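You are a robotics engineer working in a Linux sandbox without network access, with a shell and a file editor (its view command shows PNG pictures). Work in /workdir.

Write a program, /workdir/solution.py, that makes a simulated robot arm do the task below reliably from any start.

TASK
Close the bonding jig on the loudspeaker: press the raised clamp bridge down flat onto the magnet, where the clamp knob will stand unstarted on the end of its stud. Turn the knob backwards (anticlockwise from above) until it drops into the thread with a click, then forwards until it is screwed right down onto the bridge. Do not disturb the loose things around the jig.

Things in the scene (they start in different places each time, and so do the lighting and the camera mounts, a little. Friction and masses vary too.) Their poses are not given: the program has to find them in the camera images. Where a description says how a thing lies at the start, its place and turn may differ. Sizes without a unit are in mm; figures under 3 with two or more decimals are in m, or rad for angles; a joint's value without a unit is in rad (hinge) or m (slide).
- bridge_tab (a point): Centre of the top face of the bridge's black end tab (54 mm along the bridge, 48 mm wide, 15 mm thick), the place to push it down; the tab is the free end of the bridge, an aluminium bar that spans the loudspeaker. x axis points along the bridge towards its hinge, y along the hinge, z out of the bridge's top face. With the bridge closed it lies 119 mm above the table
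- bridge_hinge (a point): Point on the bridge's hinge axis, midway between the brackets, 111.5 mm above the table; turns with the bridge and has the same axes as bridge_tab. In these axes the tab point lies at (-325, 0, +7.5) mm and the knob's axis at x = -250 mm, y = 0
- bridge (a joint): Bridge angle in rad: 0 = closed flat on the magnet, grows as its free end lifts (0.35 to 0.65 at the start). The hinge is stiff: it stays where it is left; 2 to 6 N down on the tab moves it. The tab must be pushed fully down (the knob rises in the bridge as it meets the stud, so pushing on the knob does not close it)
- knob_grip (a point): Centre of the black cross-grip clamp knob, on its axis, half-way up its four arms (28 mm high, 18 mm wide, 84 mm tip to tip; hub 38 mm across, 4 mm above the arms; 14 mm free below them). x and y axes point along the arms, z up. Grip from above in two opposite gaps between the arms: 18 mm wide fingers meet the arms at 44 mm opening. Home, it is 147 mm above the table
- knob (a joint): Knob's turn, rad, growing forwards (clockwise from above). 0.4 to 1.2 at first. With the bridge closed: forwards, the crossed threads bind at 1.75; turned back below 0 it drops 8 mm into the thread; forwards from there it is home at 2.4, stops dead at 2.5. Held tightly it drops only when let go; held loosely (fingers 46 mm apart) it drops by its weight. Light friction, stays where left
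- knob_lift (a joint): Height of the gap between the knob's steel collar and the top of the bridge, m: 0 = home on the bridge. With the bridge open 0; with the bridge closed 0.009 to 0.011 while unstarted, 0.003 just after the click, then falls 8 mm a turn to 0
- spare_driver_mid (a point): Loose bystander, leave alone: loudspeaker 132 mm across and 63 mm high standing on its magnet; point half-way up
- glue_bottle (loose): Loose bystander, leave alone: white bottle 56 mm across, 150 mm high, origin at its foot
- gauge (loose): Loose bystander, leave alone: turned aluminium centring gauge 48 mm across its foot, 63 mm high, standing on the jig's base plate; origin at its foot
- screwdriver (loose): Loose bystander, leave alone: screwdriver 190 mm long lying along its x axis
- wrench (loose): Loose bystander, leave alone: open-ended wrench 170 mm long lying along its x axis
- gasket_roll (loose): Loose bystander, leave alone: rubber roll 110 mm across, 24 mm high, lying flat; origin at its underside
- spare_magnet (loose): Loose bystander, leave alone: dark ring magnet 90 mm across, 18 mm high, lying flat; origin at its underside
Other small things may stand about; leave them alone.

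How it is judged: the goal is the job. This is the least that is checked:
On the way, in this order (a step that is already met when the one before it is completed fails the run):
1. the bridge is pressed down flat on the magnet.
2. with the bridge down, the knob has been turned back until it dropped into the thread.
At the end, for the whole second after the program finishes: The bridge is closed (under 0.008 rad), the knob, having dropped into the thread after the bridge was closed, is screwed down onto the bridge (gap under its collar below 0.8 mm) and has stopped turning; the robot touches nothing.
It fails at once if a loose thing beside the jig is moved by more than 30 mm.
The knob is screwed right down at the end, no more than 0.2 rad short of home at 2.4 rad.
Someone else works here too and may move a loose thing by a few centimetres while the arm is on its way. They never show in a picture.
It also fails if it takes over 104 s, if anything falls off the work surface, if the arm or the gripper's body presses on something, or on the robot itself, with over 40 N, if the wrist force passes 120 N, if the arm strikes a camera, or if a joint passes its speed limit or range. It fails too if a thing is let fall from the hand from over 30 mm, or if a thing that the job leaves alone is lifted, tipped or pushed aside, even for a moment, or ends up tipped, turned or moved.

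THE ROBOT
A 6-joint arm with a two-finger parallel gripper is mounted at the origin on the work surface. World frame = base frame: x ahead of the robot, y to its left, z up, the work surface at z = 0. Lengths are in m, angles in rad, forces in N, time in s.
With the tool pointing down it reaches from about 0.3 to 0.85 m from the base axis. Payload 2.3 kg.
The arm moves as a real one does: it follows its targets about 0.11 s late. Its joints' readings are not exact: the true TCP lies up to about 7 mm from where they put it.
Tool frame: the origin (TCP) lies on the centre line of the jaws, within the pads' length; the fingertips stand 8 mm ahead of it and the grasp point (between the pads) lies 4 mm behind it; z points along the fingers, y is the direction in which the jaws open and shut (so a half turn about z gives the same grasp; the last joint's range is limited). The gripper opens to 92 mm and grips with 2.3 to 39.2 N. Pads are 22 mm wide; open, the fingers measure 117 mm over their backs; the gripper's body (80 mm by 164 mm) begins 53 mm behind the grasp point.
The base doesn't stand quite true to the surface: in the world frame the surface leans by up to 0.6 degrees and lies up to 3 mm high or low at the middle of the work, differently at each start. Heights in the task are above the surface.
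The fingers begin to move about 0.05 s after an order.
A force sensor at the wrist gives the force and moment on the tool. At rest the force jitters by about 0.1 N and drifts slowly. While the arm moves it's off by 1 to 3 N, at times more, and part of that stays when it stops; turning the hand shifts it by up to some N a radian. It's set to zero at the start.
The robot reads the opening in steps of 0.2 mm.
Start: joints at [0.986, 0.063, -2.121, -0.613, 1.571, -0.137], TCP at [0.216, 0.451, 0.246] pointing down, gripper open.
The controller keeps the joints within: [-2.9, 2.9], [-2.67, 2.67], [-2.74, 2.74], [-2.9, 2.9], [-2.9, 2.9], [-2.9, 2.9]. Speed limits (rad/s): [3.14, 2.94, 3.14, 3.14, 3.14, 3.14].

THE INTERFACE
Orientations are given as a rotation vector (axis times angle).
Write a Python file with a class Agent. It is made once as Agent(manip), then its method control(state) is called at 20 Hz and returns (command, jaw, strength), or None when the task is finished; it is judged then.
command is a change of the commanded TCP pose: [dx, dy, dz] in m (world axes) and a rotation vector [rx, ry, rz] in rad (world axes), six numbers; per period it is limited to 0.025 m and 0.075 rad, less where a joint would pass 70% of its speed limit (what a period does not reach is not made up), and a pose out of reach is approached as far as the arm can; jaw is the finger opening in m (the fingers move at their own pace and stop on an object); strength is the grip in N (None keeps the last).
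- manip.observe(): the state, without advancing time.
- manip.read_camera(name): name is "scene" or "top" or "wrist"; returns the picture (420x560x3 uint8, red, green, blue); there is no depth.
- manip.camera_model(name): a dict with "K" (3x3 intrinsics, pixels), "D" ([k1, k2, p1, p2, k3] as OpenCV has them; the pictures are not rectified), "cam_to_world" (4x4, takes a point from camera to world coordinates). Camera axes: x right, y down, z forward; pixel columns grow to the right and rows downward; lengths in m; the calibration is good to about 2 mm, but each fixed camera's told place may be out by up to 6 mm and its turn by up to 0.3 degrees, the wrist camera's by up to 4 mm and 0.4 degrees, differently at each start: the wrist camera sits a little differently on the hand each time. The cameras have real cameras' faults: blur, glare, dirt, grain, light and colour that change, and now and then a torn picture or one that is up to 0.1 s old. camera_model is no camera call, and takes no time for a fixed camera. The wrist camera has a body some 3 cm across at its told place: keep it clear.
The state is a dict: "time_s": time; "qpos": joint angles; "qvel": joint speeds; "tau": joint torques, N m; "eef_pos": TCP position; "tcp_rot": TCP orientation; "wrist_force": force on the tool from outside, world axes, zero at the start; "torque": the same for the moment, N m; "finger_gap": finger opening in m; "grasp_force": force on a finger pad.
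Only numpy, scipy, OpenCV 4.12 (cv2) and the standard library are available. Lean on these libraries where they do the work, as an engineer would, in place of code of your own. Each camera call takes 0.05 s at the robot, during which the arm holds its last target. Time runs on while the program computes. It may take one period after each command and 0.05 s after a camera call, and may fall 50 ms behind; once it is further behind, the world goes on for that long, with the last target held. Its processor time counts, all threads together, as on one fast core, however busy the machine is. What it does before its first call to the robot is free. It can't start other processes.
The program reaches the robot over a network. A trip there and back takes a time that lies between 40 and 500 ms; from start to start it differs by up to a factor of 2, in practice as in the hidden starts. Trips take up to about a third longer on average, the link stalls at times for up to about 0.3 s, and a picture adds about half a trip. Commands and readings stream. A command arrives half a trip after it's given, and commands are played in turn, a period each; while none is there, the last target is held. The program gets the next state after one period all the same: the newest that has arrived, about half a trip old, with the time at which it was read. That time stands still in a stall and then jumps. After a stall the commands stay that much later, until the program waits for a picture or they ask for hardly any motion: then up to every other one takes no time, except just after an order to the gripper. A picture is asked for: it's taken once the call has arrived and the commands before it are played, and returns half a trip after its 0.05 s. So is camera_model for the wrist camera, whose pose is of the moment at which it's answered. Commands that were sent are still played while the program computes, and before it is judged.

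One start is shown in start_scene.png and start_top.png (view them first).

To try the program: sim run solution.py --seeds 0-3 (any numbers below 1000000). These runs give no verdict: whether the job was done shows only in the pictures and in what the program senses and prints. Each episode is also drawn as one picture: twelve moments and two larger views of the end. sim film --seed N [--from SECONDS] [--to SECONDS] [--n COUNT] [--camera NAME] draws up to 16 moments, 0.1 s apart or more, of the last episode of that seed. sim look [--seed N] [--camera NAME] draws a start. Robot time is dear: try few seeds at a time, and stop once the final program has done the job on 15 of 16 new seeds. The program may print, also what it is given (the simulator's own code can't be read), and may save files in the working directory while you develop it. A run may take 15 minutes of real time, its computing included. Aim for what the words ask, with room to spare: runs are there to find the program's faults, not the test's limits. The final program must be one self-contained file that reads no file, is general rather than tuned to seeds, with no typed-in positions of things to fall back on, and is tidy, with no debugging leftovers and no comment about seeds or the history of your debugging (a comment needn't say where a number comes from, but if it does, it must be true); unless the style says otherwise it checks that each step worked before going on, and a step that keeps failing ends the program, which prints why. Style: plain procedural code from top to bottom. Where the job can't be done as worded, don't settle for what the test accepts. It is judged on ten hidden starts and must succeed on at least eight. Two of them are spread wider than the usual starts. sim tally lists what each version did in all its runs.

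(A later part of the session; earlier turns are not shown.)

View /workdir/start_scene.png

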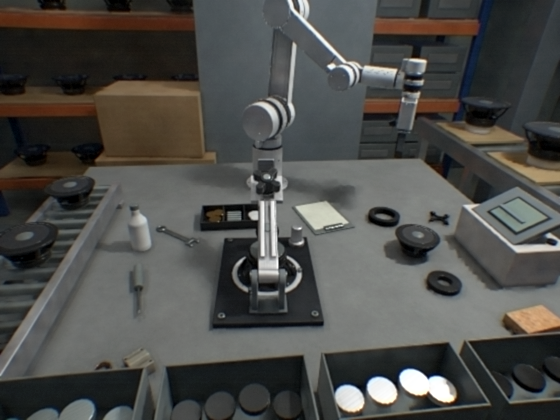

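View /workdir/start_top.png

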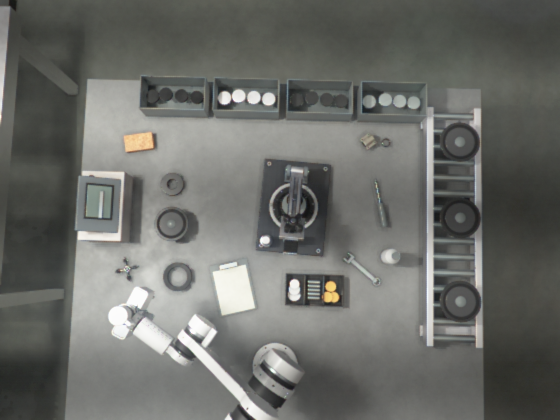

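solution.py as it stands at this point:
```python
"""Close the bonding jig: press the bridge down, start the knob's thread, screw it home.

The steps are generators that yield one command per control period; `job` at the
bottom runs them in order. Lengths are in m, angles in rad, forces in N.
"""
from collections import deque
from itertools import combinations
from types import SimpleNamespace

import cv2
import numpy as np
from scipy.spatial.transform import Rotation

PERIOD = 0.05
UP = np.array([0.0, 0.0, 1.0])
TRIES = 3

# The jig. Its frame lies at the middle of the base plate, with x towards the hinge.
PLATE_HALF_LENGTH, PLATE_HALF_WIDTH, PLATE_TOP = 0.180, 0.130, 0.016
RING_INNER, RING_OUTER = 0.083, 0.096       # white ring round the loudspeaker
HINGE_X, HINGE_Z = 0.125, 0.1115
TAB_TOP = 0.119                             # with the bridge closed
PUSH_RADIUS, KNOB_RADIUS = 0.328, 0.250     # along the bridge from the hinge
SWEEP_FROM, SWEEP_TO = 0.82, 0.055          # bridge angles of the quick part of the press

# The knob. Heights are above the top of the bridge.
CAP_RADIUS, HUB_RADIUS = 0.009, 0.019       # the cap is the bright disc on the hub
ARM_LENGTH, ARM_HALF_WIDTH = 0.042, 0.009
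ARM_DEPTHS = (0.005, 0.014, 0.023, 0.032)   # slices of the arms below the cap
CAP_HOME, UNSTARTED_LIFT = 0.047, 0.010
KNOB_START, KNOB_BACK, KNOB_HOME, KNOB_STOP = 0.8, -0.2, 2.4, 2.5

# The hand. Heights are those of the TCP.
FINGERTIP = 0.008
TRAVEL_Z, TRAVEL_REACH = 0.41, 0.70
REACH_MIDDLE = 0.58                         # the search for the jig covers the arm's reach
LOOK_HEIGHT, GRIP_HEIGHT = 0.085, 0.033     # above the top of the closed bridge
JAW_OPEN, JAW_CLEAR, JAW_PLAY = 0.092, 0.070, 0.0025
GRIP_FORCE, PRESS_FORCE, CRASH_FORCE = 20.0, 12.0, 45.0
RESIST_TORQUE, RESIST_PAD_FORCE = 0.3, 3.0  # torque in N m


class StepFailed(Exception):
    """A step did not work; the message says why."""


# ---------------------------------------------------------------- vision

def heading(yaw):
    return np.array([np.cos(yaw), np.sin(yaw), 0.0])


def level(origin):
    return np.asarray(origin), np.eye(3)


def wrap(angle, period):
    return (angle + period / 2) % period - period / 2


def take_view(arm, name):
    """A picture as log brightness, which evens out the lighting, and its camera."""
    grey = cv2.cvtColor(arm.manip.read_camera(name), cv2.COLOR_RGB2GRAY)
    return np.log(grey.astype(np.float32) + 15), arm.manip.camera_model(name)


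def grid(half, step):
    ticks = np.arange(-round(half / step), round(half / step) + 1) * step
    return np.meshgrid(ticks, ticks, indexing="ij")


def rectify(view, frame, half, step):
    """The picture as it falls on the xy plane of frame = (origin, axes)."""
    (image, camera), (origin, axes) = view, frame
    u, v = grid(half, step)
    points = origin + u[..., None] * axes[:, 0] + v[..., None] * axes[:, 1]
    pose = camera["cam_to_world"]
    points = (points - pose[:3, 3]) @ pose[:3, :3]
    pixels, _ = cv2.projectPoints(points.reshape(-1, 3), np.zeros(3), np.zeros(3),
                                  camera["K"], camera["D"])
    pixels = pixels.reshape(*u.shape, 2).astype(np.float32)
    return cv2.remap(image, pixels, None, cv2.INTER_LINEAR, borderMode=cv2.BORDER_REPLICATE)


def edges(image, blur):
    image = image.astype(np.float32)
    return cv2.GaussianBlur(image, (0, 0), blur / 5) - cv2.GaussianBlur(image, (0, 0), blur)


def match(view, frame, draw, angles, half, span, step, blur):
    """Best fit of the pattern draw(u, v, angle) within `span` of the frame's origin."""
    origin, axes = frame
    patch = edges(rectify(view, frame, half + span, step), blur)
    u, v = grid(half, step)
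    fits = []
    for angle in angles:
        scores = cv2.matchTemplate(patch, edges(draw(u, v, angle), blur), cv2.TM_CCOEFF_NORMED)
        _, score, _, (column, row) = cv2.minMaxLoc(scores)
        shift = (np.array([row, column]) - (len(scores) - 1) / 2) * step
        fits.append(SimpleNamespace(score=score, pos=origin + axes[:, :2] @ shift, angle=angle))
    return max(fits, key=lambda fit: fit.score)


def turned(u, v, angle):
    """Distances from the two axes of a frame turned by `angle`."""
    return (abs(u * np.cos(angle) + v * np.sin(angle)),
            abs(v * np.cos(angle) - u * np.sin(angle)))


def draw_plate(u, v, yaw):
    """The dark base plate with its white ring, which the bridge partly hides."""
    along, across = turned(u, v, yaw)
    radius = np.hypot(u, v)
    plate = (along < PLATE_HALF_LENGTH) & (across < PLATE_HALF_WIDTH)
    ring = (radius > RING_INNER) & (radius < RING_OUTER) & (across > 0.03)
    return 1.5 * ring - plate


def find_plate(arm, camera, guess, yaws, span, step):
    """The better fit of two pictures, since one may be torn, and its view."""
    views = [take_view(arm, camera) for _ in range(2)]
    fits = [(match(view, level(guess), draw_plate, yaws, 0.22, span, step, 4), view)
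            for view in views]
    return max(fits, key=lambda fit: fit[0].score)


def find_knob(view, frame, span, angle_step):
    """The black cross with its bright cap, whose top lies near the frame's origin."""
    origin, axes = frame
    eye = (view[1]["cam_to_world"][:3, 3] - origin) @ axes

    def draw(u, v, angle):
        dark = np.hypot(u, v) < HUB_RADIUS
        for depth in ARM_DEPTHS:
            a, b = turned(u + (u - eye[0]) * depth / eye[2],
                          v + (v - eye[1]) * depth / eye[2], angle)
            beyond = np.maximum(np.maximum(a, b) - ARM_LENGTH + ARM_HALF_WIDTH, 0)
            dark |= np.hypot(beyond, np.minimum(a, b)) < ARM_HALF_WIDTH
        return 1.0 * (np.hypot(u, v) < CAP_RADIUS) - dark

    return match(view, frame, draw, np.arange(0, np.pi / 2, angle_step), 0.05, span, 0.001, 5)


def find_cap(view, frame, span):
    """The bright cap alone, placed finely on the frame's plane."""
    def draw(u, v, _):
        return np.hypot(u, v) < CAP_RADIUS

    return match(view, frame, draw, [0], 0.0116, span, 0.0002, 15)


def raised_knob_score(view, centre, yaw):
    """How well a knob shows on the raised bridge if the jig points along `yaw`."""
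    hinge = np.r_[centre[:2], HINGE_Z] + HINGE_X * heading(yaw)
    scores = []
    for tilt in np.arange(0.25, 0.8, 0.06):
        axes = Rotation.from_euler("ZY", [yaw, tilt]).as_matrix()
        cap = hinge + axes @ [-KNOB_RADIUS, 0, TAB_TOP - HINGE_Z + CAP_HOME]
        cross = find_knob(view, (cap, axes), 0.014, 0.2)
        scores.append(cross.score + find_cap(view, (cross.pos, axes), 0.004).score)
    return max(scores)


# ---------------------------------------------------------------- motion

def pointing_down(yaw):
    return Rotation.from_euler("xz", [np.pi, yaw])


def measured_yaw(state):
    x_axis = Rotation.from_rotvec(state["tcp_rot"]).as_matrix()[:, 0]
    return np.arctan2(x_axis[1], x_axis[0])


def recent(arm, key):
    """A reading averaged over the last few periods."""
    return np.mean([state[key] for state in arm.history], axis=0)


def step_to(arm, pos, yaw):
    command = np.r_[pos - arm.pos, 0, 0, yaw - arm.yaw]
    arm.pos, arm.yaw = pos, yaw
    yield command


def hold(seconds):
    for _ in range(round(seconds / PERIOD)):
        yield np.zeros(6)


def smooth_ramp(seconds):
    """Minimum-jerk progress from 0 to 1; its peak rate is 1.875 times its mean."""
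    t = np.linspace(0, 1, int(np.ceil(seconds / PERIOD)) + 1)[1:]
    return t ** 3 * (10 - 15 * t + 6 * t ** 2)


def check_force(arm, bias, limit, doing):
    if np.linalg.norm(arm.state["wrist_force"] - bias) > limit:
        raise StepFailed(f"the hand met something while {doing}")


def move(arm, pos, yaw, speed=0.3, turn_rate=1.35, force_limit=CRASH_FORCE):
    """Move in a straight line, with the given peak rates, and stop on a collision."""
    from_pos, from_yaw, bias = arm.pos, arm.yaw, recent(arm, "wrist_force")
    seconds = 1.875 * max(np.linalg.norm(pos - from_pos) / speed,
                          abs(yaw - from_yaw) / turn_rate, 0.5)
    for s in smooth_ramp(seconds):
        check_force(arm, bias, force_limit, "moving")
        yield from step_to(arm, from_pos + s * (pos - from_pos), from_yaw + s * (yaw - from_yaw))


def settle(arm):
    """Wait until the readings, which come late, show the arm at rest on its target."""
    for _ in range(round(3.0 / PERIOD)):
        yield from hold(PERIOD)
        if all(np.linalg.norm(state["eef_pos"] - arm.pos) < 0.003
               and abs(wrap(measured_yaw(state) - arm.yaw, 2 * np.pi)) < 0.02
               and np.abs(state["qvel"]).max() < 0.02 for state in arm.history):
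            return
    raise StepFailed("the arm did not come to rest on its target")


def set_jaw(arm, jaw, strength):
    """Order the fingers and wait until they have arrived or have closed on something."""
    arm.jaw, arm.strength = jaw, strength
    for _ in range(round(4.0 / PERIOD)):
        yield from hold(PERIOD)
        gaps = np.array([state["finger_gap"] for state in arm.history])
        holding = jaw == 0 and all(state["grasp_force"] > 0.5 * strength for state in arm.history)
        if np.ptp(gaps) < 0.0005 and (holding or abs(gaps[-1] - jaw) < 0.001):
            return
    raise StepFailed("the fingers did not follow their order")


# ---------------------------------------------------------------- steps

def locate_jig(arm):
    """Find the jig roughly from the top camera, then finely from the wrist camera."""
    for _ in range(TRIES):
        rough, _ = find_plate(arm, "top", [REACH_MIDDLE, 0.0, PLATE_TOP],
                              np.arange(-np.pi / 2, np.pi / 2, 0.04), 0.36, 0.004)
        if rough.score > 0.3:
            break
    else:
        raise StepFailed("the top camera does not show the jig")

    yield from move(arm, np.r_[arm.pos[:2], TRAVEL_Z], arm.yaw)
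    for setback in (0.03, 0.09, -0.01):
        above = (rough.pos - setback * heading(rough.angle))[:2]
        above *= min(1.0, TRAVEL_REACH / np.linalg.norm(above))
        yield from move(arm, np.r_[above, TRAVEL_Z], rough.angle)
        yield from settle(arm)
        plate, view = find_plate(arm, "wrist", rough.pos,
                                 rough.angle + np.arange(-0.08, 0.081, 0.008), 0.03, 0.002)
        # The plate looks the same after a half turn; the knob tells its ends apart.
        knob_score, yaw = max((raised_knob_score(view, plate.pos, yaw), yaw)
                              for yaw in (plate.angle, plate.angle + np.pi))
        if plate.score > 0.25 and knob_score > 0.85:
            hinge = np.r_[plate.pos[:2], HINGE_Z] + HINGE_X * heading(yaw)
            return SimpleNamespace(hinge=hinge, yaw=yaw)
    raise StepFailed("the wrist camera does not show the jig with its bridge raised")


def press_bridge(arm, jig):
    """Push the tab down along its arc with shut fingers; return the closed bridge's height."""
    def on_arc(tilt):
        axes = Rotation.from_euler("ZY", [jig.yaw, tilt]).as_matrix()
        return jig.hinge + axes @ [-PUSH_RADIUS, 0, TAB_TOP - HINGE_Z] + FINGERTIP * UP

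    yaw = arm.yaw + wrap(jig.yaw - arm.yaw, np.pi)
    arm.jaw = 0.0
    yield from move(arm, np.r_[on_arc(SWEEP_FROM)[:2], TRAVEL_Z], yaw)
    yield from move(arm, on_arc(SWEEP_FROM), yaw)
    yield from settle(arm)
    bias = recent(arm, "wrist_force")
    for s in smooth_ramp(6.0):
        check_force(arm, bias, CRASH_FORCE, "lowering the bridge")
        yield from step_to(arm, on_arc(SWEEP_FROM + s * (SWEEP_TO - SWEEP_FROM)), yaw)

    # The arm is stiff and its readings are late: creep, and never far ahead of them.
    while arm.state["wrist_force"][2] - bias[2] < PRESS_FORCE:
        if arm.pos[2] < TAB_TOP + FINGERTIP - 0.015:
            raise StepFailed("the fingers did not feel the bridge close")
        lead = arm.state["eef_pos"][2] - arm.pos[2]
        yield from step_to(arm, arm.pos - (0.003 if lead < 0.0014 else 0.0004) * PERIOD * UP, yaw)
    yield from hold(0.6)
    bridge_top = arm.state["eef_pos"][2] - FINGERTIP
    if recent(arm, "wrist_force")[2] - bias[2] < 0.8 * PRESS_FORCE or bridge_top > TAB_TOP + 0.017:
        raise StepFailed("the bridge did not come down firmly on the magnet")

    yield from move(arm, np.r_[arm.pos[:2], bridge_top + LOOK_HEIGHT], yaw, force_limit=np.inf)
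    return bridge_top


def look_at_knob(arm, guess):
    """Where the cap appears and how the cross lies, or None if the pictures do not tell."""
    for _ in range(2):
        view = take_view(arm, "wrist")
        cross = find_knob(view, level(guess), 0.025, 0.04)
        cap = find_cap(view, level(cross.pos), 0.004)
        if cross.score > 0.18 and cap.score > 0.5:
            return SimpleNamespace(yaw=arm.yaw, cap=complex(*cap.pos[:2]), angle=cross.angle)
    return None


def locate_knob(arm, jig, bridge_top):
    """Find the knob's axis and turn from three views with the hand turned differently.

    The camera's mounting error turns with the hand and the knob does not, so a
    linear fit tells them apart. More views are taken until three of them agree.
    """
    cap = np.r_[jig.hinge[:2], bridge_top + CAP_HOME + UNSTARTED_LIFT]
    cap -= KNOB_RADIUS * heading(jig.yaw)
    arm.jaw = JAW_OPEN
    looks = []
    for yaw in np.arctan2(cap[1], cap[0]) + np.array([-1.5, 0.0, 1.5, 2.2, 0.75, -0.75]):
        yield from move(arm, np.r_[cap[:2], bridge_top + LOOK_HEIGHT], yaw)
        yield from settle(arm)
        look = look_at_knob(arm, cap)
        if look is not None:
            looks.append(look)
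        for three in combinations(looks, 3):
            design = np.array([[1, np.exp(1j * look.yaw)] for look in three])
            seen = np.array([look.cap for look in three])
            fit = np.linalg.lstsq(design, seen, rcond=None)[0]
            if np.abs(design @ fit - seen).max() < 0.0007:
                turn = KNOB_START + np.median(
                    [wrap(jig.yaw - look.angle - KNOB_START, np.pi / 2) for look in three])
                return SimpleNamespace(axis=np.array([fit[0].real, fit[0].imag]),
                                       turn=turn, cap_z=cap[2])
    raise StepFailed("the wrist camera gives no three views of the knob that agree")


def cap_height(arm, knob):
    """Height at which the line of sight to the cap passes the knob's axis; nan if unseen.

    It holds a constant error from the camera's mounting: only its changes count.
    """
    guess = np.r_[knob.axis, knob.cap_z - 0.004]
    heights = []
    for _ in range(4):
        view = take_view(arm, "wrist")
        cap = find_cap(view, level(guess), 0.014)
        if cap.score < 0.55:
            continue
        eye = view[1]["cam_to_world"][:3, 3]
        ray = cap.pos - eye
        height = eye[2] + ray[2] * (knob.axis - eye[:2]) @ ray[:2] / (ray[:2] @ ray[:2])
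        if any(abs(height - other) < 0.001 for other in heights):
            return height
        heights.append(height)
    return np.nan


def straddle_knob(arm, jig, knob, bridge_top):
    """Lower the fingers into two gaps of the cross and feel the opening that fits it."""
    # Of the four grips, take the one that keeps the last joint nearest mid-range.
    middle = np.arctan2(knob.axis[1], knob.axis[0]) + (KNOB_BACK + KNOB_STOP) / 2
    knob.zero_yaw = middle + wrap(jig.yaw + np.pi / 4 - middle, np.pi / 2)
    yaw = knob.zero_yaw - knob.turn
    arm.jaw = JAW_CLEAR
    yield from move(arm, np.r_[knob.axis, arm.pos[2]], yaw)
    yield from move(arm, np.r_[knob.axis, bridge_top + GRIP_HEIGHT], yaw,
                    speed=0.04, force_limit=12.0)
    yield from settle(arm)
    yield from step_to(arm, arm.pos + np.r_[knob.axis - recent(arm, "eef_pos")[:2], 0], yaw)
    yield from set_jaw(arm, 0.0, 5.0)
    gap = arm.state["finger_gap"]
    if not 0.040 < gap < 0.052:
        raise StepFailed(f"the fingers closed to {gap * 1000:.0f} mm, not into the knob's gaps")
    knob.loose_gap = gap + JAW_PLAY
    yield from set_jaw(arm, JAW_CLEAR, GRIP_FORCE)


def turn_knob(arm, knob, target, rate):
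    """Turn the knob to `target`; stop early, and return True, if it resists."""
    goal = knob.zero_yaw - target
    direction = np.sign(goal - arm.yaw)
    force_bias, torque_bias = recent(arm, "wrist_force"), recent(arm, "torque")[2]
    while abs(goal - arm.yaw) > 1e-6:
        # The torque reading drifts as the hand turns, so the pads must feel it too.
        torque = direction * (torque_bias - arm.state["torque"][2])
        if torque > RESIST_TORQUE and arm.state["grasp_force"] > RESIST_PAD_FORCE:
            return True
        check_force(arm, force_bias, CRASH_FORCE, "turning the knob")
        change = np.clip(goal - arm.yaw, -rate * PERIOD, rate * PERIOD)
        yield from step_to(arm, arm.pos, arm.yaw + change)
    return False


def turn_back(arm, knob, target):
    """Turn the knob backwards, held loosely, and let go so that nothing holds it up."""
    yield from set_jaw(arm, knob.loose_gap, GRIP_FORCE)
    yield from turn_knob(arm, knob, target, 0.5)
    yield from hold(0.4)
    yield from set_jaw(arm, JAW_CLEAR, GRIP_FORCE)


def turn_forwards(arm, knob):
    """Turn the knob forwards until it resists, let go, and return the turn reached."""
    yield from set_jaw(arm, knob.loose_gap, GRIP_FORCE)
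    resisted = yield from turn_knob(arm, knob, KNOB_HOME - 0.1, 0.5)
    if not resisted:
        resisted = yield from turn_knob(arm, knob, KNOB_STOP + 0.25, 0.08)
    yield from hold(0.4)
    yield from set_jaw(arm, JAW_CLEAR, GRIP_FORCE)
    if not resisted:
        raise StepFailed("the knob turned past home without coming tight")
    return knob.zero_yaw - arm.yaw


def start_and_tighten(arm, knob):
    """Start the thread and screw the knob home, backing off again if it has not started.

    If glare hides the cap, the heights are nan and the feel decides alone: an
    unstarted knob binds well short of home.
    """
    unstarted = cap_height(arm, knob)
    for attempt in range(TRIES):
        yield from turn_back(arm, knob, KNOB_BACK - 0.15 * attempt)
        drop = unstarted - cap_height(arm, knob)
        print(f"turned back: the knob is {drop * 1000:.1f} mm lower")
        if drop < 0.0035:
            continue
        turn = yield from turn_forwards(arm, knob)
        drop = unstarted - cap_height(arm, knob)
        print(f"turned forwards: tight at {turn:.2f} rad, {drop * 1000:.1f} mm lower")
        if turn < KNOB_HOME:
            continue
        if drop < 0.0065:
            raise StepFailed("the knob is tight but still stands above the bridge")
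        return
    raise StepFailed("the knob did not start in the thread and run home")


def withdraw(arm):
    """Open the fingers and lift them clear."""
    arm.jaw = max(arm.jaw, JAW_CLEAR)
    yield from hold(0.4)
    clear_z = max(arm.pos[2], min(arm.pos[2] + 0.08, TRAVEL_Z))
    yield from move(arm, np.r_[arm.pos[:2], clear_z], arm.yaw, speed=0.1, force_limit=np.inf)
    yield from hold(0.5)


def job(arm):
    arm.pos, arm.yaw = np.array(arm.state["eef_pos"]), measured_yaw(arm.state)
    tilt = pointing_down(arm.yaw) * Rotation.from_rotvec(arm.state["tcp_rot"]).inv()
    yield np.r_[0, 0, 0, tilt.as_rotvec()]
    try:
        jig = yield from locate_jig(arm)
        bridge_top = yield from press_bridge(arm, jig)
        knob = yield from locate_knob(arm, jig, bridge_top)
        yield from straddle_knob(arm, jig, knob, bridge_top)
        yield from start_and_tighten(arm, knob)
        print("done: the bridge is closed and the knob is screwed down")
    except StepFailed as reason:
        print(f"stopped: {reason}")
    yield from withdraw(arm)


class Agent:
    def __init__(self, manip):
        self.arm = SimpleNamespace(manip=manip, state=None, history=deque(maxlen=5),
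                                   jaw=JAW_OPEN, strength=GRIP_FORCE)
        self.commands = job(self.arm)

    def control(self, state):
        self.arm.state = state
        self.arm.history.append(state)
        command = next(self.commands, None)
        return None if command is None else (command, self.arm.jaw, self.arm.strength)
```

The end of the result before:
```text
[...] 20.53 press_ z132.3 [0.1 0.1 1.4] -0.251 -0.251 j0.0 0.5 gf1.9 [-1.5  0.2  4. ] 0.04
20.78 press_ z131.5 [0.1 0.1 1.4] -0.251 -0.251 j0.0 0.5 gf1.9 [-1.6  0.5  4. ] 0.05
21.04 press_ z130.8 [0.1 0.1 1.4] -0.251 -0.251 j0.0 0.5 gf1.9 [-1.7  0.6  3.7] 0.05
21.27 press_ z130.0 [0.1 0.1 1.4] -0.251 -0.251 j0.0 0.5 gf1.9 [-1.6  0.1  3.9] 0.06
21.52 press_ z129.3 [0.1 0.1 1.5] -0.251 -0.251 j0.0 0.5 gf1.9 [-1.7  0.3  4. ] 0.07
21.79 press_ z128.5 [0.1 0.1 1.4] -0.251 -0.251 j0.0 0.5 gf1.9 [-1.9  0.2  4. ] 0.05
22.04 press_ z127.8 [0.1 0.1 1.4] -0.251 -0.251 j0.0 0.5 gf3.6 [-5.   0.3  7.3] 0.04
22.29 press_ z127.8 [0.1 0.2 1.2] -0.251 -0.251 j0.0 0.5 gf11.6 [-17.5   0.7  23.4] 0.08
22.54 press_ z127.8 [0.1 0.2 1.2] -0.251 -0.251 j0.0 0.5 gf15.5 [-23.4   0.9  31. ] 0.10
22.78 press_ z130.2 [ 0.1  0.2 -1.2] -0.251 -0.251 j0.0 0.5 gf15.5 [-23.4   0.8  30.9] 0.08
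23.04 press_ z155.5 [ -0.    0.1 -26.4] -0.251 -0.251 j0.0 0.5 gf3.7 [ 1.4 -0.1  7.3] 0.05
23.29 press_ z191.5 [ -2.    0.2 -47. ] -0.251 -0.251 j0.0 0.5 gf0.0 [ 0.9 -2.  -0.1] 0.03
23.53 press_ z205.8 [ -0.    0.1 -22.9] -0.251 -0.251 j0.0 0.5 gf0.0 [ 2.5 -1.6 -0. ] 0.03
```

```bash
cd /workdir; python3 - <<'E'
from solution import *
import pickle
log,pics=pickle.load(open('d/r_1799225958585.pkl','rb'))
V=[(np.log(q[2].astype('f4')+15),q[3]) for q in pics]
a=cv2.normalize(rectify(V[0],level([.65,.1,.016]),.3,.001),None,0,255,cv2.NORM_MINMAX).astype('u1')[::-1,::-1]
b=cv2.normalize(rectify(V[2],level([.65,.1,.016]),.3,.001),None,0,255,cv2.NORM_MINMAX).astype('u1')[::-1,::-1]
cv2.imwrite('m.png',np.hstack([a,b,cv2.resize(pics[2][2],(801,601))]))
E
```

View /workdir/m.png

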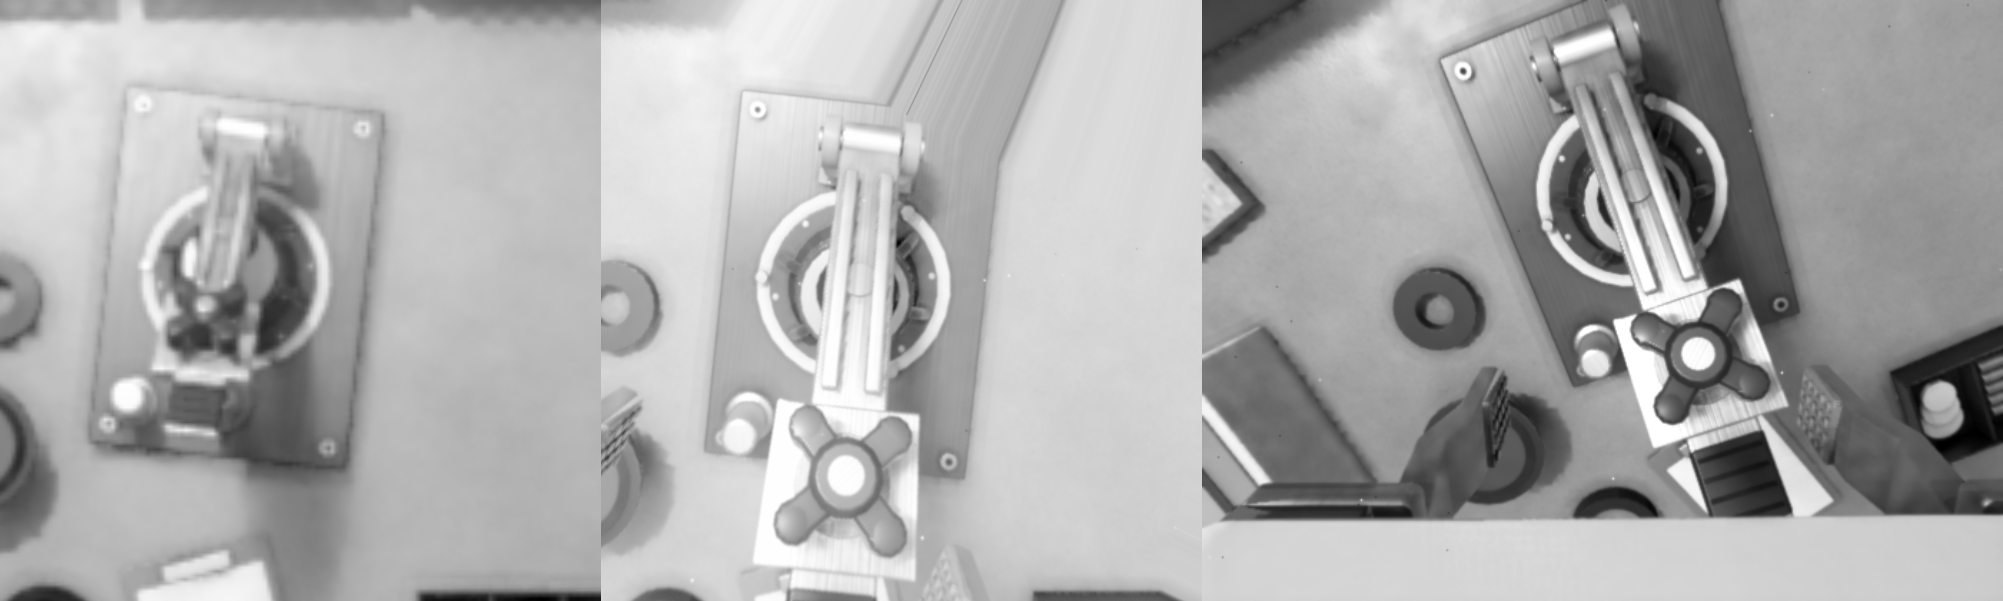

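```bash
cd /workdir; mkdir -p tops; for s in $(seq 200 279); do p=$(sim look --seed $s --camera top | sed 's/picture: //'); cp $p tops/$s.png; done; ls tops | wc -l
python3 - <<'E'
s=open('solution.py').read()
def rep(a,b):
    global s
    assert s.count(a)==1,a
    s=s.replace(a,b)
a=s.index("def edges(");b=s.index("    fits = []\n    for angle")
s=s[:a]+'''def contrast(image, blur):
    """Brightness relative to the surroundings."""
    image = image.astype(np.float32)
    return cv2.GaussianBlur(image, (0, 0), blur / 5) - cv2.GaussianBlur(image, (0, 0), blur)


def outline(image, blur):
    """Edge directions, whichever side is brighter and nearly whatever the contrast."""
    gu, gv = np.gradient(cv2.GaussianBlur(image.astype(np.float32), (0, 0), blur))
    return np.dstack([gu ** 2 - gv ** 2, 2 * gu * gv]) / (gu ** 2 + gv ** 2 + 3e-4)[..., None]


def match(view, frame, draw, angles, half, span, step, feature, blur):
    """Best fit of the pattern draw(u, v, angle) within `span` of the frame's origin."""
    origin, axes = frame
    patch = feature(rectify(view, frame, half + span, step), blur)
    u, v = grid(half, step)
'''+s[b:]
rep("edges(draw(u, v, angle), blur)","feature(draw(u, v, angle), blur)")
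rep("0.22, span, step, 4)","0.23, span, step, outline, 0.8)")
rep("    return match(view, frame, draw, np.arange(0, np.pi / 2, angle_step), 0.05, span, 0.001, 5)","    angles = np.arange(0, np.pi / 2, angle_step)\n    return match(view, frame, draw, angles, 0.05, span, 0.001, contrast, 5)")
rep("0.0002, 15)","0.0002, contrast, 15)")
rep("return 1.5 * ring - plate","return 0.3 * (1.0 * ring - plate)")
rep('"""The dark base plate with its white ring, which the bridge partly hides."""','"""The base plate with its white ring, which the bridge partly hides."""')
open('solution.py','w').write(s)
E
cat > t5.py <<'E'
from solution import *
import glob,pickle,time
cv2.setNumThreads(1)
np.set_printoptions(precision=3,suppress=True,linewidth=200)
cam=pickle.load(open(sorted(glob.glob('d/p0_*'))[0],'rb'))['top'][1]
Y=np.arange(-np.pi/2,np.pi/2,.04)
def test(v,c,span,step):
    F=[match(v,level(c),draw_plate,[y],.23,span,step,outline,.8) for y in Y[::1]]
    b=max(F,key=lambda f:f.score);o=max(f.score for f in F if abs(wrap(f.angle-b.angle,np.pi))>.15)
    return b,o
T=[];R=[]
for f in sorted(glob.glob('tops/*.png')):
    v=(np.log(cv2.imread(f,0).astype('f4')+15),cam);b,o=test(v,[.62,0,.016],.2,.004);R.append((b.score,o,b.angle,*b.pos[:2]))
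    ax=Rotation.from_euler('z',b.angle).as_matrix()
    t=cv2.cvtColor(cv2.normalize(rectify(v,(b.pos,ax),.22,.0025),None,0,255,cv2.NORM_MINMAX).astype('u1')[::-1,::-1].copy(),8)
    cv2.rectangle(t,(88-52,88-72),(88+52,88+72),(0,0,255));cv2.putText(t,'%s %.2f %.2f'%(f[5:8],b.score,o),(2,11),0,.4,(0,255,255));T.append(t)
R=np.array(R);print(R.min(0),R.max(0),np.sort(R[:,0]/R[:,1])[:6])
cv2.imwrite('m.png',np.vstack([np.hstack(T[i:i+10]) for i in range(0,80,10)]))
for f in sorted(glob.glob('d/r_*.pkl')):
    log,pics=pickle.load(open(f,'rb'));V={}
    for q in pics: V.setdefault(q[1],(np.log(q[2].astype('f4')+15),q[3]))
    b,o=test(V['top'],[.62,0,.016],.2,.004);w,wo=test(V['wrist'],b.pos,.04,.004)
    t=time.process_time();p=match(V['wrist'],level(w.pos),draw_plate,w.angle+np.arange(-.04,.041,.008),.23,.008,.002,outline,.8)
    print(f[-8:],np.array([b.score,o,b.angle]),np.array([w.score,wo,w.angle]),np.array([p.score,p.angle]),(p.pos-b.pos)*1000,round(raised_knob_score(V['wrist'],p.pos,p.angle),2))
E
python3 t5.py
```

View /workdir/m.png

```text
80
[ 0.337  0.248 -0.971  0.592 -0.184] [0.503 0.347 0.869 0.732 0.18 ] [1.303 1.305 1.346 1.348 1.348 1.353]
6635.pkl [ 0.443  0.29  -0.531] [ 0.316  0.212 -0.531] [ 0.289 -0.555] [-10.  -4.   0.] 1.35
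0438.pkl [ 0.492  0.334 -0.091] [ 0.248  0.173 -0.091] [ 0.222 -0.083] [ 8. -6.  0.] 1.43
1646.pkl [ 0.489  0.337 -0.291] [ 0.272  0.167 -0.291] [ 0.223 -0.291] [-2. -6.  0.] 1.32
2912.pkl [ 0.494  0.342 -0.411] [ 0.28   0.18  -0.411] [ 0.267 -0.387] [2. 2. 0.] 1.28
2472.pkl [ 0.484  0.308 -1.011] [ 0.3    0.189 -1.011] [ 0.276 -1.027] [8. 0. 0.] 1.45
4040.pkl [0.435 0.314 0.949] [0.308 0.193 0.909] [0.276 0.917] [ 0. -4.  0.] 1.43
4752.pkl [ 0.432  0.309 -0.211] [ 0.254  0.171 -0.211] [ 0.255 -0.219] [ 6. -4.  0.] 1.46
4825.pkl [0.476 0.341 0.669] [0.292 0.2   0.669] [0.256 0.669] [ 6. -6.  0.] 1.2
8585.pkl [ 0.354  0.252 -0.091] [ 0.265  0.168 -0.091] [ 0.256 -0.107] [ -8. -16.   0.] 1.4
1145.pkl [ 0.47   0.335 -0.251] [ 0.278  0.192 -0.251] [ 0.237 -0.227] [4. 0. 0.] 1.25
```

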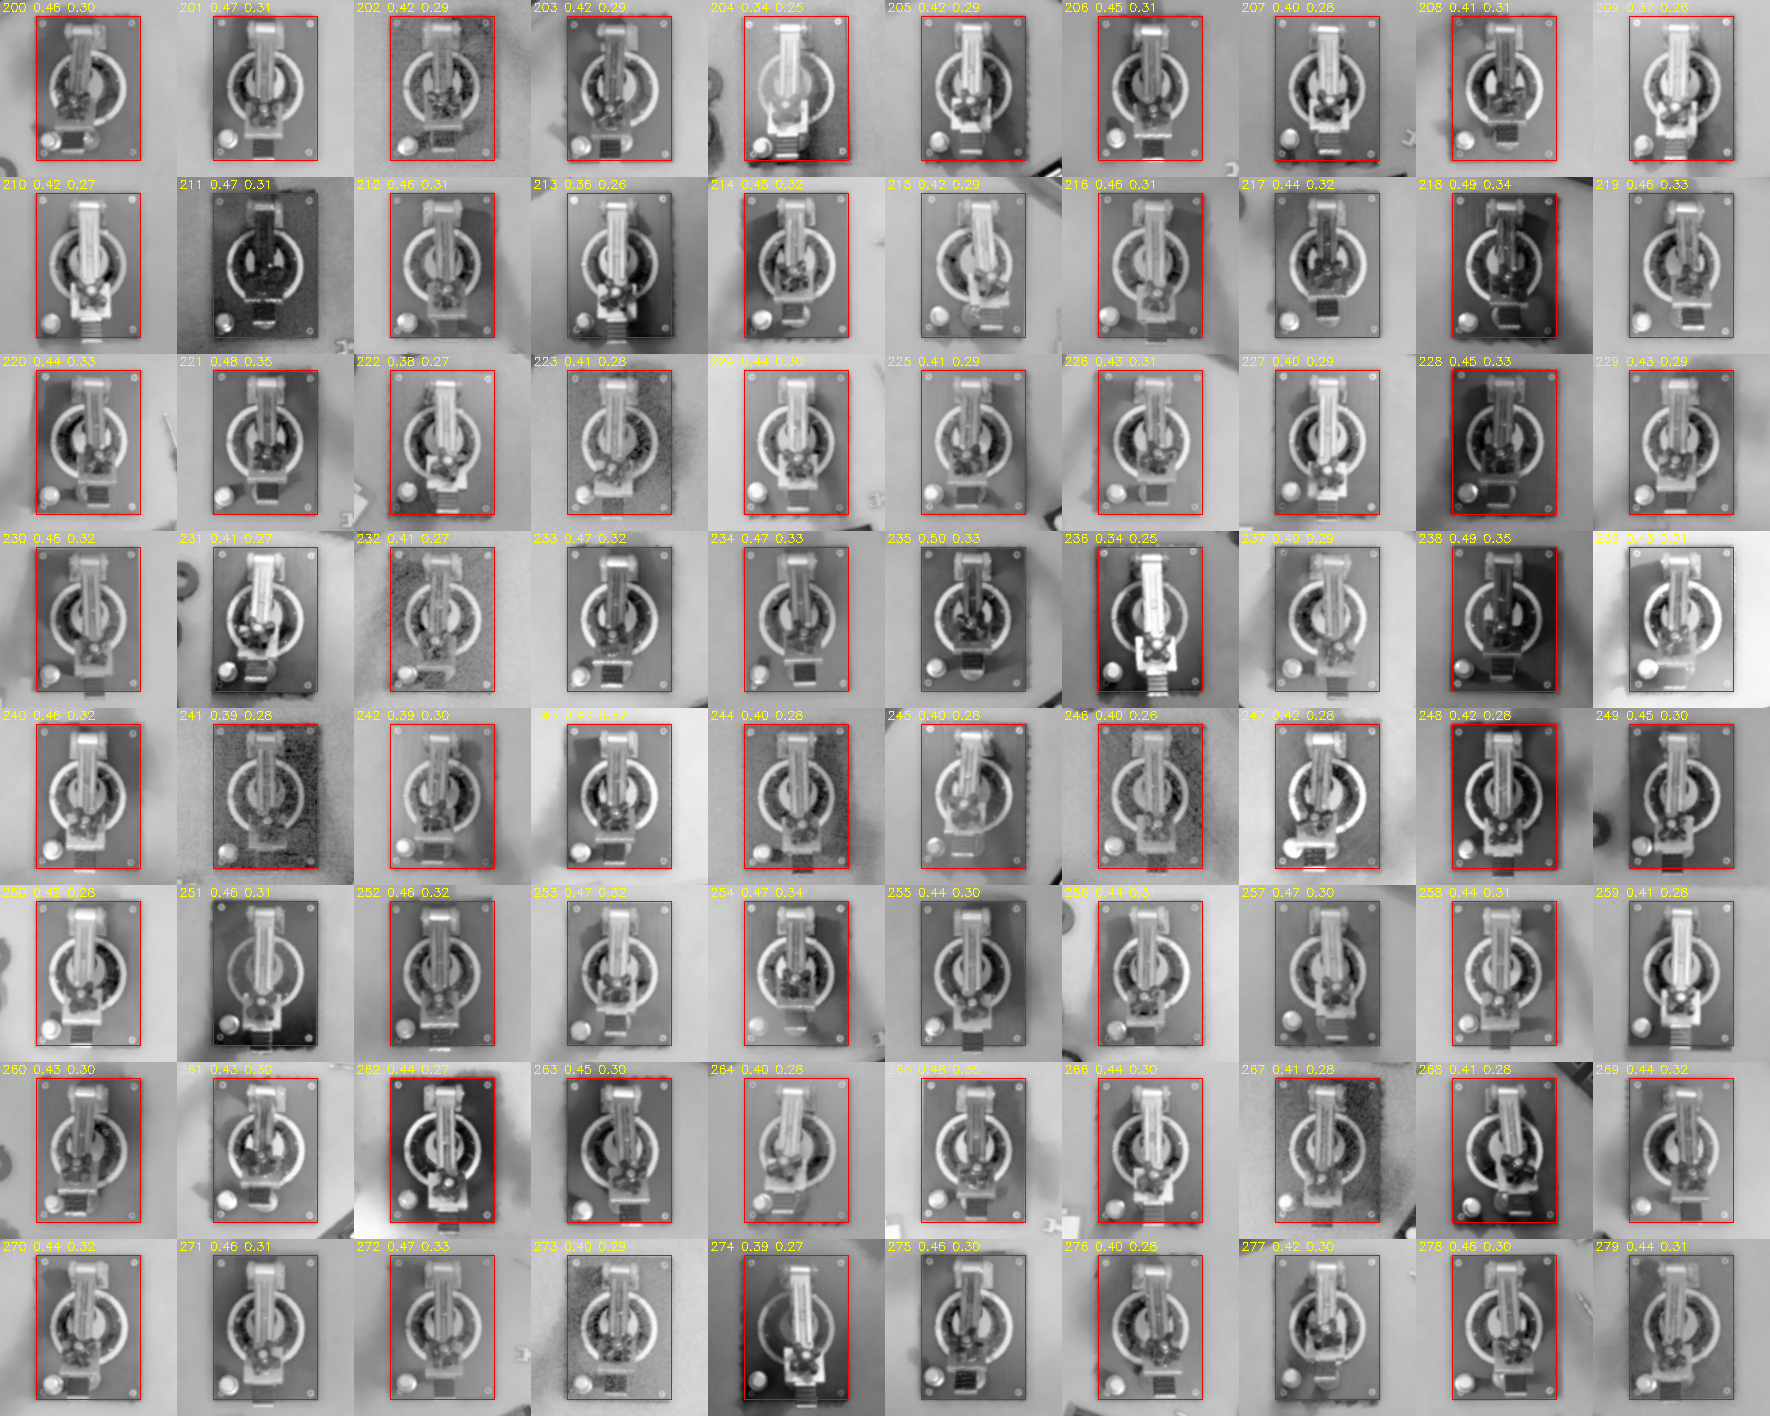

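```bash
cd /workdir; python3 - <<'E'
s=open('solution.py').read()
def rep(a,b):
    global s
    assert s.count(a)==1,a
    s=s.replace(a,b)
a=s.index("def find_plate(");b=s.index("def find_knob(")
s=s[:a]+'''def find_plate(view, guess, span):
    """The base plate's middle and yaw, by its outline: the glossy plate may look dark or bright."""
    yaws = np.arange(-np.pi / 2, np.pi / 2, 0.04)
    rough = match(view, level(guess), draw_plate, yaws, 0.23, span, 0.004, outline, 0.8)
    yaws = rough.angle + np.linspace(-0.04, 0.04, 11)
    return match(view, level(rough.pos), draw_plate, yaws, 0.23, 0.008, 0.002, outline, 0.8)


'''+s[b:]
a=s.index("def locate_jig(");b=s.index("def press_bridge(")
s=s[:a]+'''def locate_jig(arm):
    """Find the jig from the top camera, then from the wrist until two finds in a row agree."""
    for _ in range(TRIES):
        last = find_plate(take_view(arm, "top"), [REACH_MIDDLE, 0.0, PLATE_TOP], 0.36)
        if last.score > 0.18:
            break
    else:
        raise StepFailed("the top camera does not show the jig")

    yield from move(arm, np.r_[arm.pos[:2], TRAVEL_Z], arm.yaw)
    for setback in (0.03, 0.07, 0.0, 0.05):
        above = (last.pos - setback * heading(last.angle))[:2]
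        above *= min(1.0, TRAVEL_REACH / np.linalg.norm(above))
        yield from move(arm, np.r_[above, TRAVEL_Z], last.angle)
        yield from settle(arm)
        view = take_view(arm, "wrist")
        plate = find_plate(view, last.pos, 0.06)
        if plate.score < 0.14:
            continue
        if (abs(wrap(plate.angle - last.angle, np.pi)) < 0.06
                and np.linalg.norm(plate.pos - last.pos) < 0.025):
            # The plate looks the same after a half turn; the knob tells its ends apart.
            knob_score, yaw = max((raised_knob_score(view, plate.pos, yaw), yaw)
                                  for yaw in (plate.angle, plate.angle + np.pi))
            if knob_score > 0.9:
                hinge = np.r_[plate.pos[:2], HINGE_Z] + HINGE_X * heading(yaw)
                return SimpleNamespace(hinge=hinge, yaw=yaw)
        last = plate
    raise StepFailed("the wrist camera does not confirm the jig with its bridge raised")


'''+s[b:]
rep("(0.003 if lead","(0.002 if lead")
rep('''    if not 0.040 < gap < 0.052:
        raise StepFailed(f"the fingers closed to {gap * 1000:.0f} mm, not into the knob's gaps")
    knob.loose_gap = gap + JAW_PLAY
    yield from set_jaw(arm, JAW_CLEAR, GRIP_FORCE)
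''','''    yield from set_jaw(arm, JAW_CLEAR, GRIP_FORCE)
    if not 0.040 < gap < 0.052:
        raise StepFailed(f"the fingers closed to {gap * 1000:.0f} mm, not into the knob's gaps")
    knob.loose_gap = gap + JAW_PLAY
''')
rep('''    """Open the fingers and lift them clear."""
    arm.jaw = max(arm.jaw, JAW_CLEAR)
''','''    """Let go of the knob if it is held, and lift the fingers clear."""
    if 0 < arm.jaw < JAW_CLEAR:
        arm.jaw = JAW_CLEAR
''')
open('solution.py','w').write(s)
E
cat > t6.py <<'E'
from solution import *
import glob,pickle,time
cv2.setNumThreads(1)
np.set_printoptions(precision=3,suppress=True,linewidth=200)
cam=pickle.load(open(sorted(glob.glob('d/p0_*'))[0],'rb'))['top'][1];R=[]
for f in sorted(glob.glob('tops/*.png')):
    t=time.process_time();b=find_plate((np.log(cv2.imread(f,0).astype('f4')+15),cam),[REACH_MIDDLE,0,.016],.36);R.append((b.score,b.angle,*b.pos[:2],time.process_time()-t))
R=np.array(R);print(R.min(0),R.max(0))
for f in sorted(glob.glob('d/r_*.pkl')):
    log,pics=pickle.load(open(f,'rb'));V={}
    for q in pics: V.setdefault(q[1],(np.log(q[2].astype('f4')+15),q[3]))
    b=find_plate(V['top'],[REACH_MIDDLE,0,.016],.36);p=find_plate(V['wrist'],b.pos,.06)
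    print(np.array([b.score,p.score,p.angle-b.angle]),(p.pos-b.pos)*1000)
E
python3 t6.py; sim run solution.py --seeds 105,204,236,245
```

```text
[ 0.3   -0.979  0.592 -0.184  2.416] [0.446 0.869 0.73  0.18  3.447]
[ 0.372  0.289 -0.008] [-10.  -4.   0.]
[ 0.451  0.222 -0.008] [ 6. -4.  0.]
[ 0.426  0.223 -0.008] [-2. -6.  0.]
[0.428 0.267 0.008] [4. 2. 0.]
[ 0.443  0.276 -0.008] [8. 0. 0.]
[ 0.368  0.276 -0.008] [ 0. -4.  0.]
[ 0.375  0.255 -0.024] [ 4. -2.  0.]
[ 0.424  0.256 -0.016] [ 6. -8.  0.]
[ 0.328  0.256 -0.032] [ -8. -18.   0.]
[0.419 0.237 0.008] [4. 2. 0.]
seed 105: ran (62.33 s, 5.0 s of it while the program computed)
  peaks (forces smoothed over 0.04 s; joint_speed as a share of its limit): {'wrist_N': 32.7, 'joint_speed': 0.43}
  printed:
    turned back: the knob is 6.8 mm lower
    turned forwards: tight at 2.58 rad, 9.7 mm lower
    done: the bridge is closed and the knob is screwed down
seed 204: ran (60.14 s, 3.42 s of it while the program computed)
  peaks (forces smoothed over 0.04 s; joint_speed as a share of its limit): {'wrist_N': 31.48, 'joint_speed': 0.42}
  printed:
    turned back: the knob is 7.0 mm lower
    turned forwards: tight at 2.58 rad, 9.8 mm lower
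    done: the bridge is closed and the knob is screwed down
seed 236: ran (63.28 s, 4.04 s of it while the program computed)
  peaks (forces smoothed over 0.04 s; joint_speed as a share of its limit): {'wrist_N': 32.45, 'joint_speed': 0.44}
  printed:
    turned back: the knob is 6.5 mm lower
    turned forwards: tight at 2.58 rad, 9.2 mm lower
    done: the bridge is closed and the knob is screwed down
seed 245: ran (66.53 s, 5.17 s of it while the program computed)
  peaks (forces smoothed over 0.04 s; joint_speed as a share of its limit): {'wrist_N': 18.86, 'joint_speed': 0.42}
  printed:
    turned back: the knob is 7.2 mm lower
    turned forwards: tight at 2.60 rad, 9.9 mm lower
    done: the bridge is closed and the knob is screwed down
seed 105 drawn, picture: /workdir/pics/film_36_105.png
seed 204 drawn, picture: /workdir/pics/film_36_204.png
seed 236 drawn, picture: /workdir/pics/film_36_236.png
seed 245 drawn, picture: /workdir/pics/film_36_245.png
4 run
```

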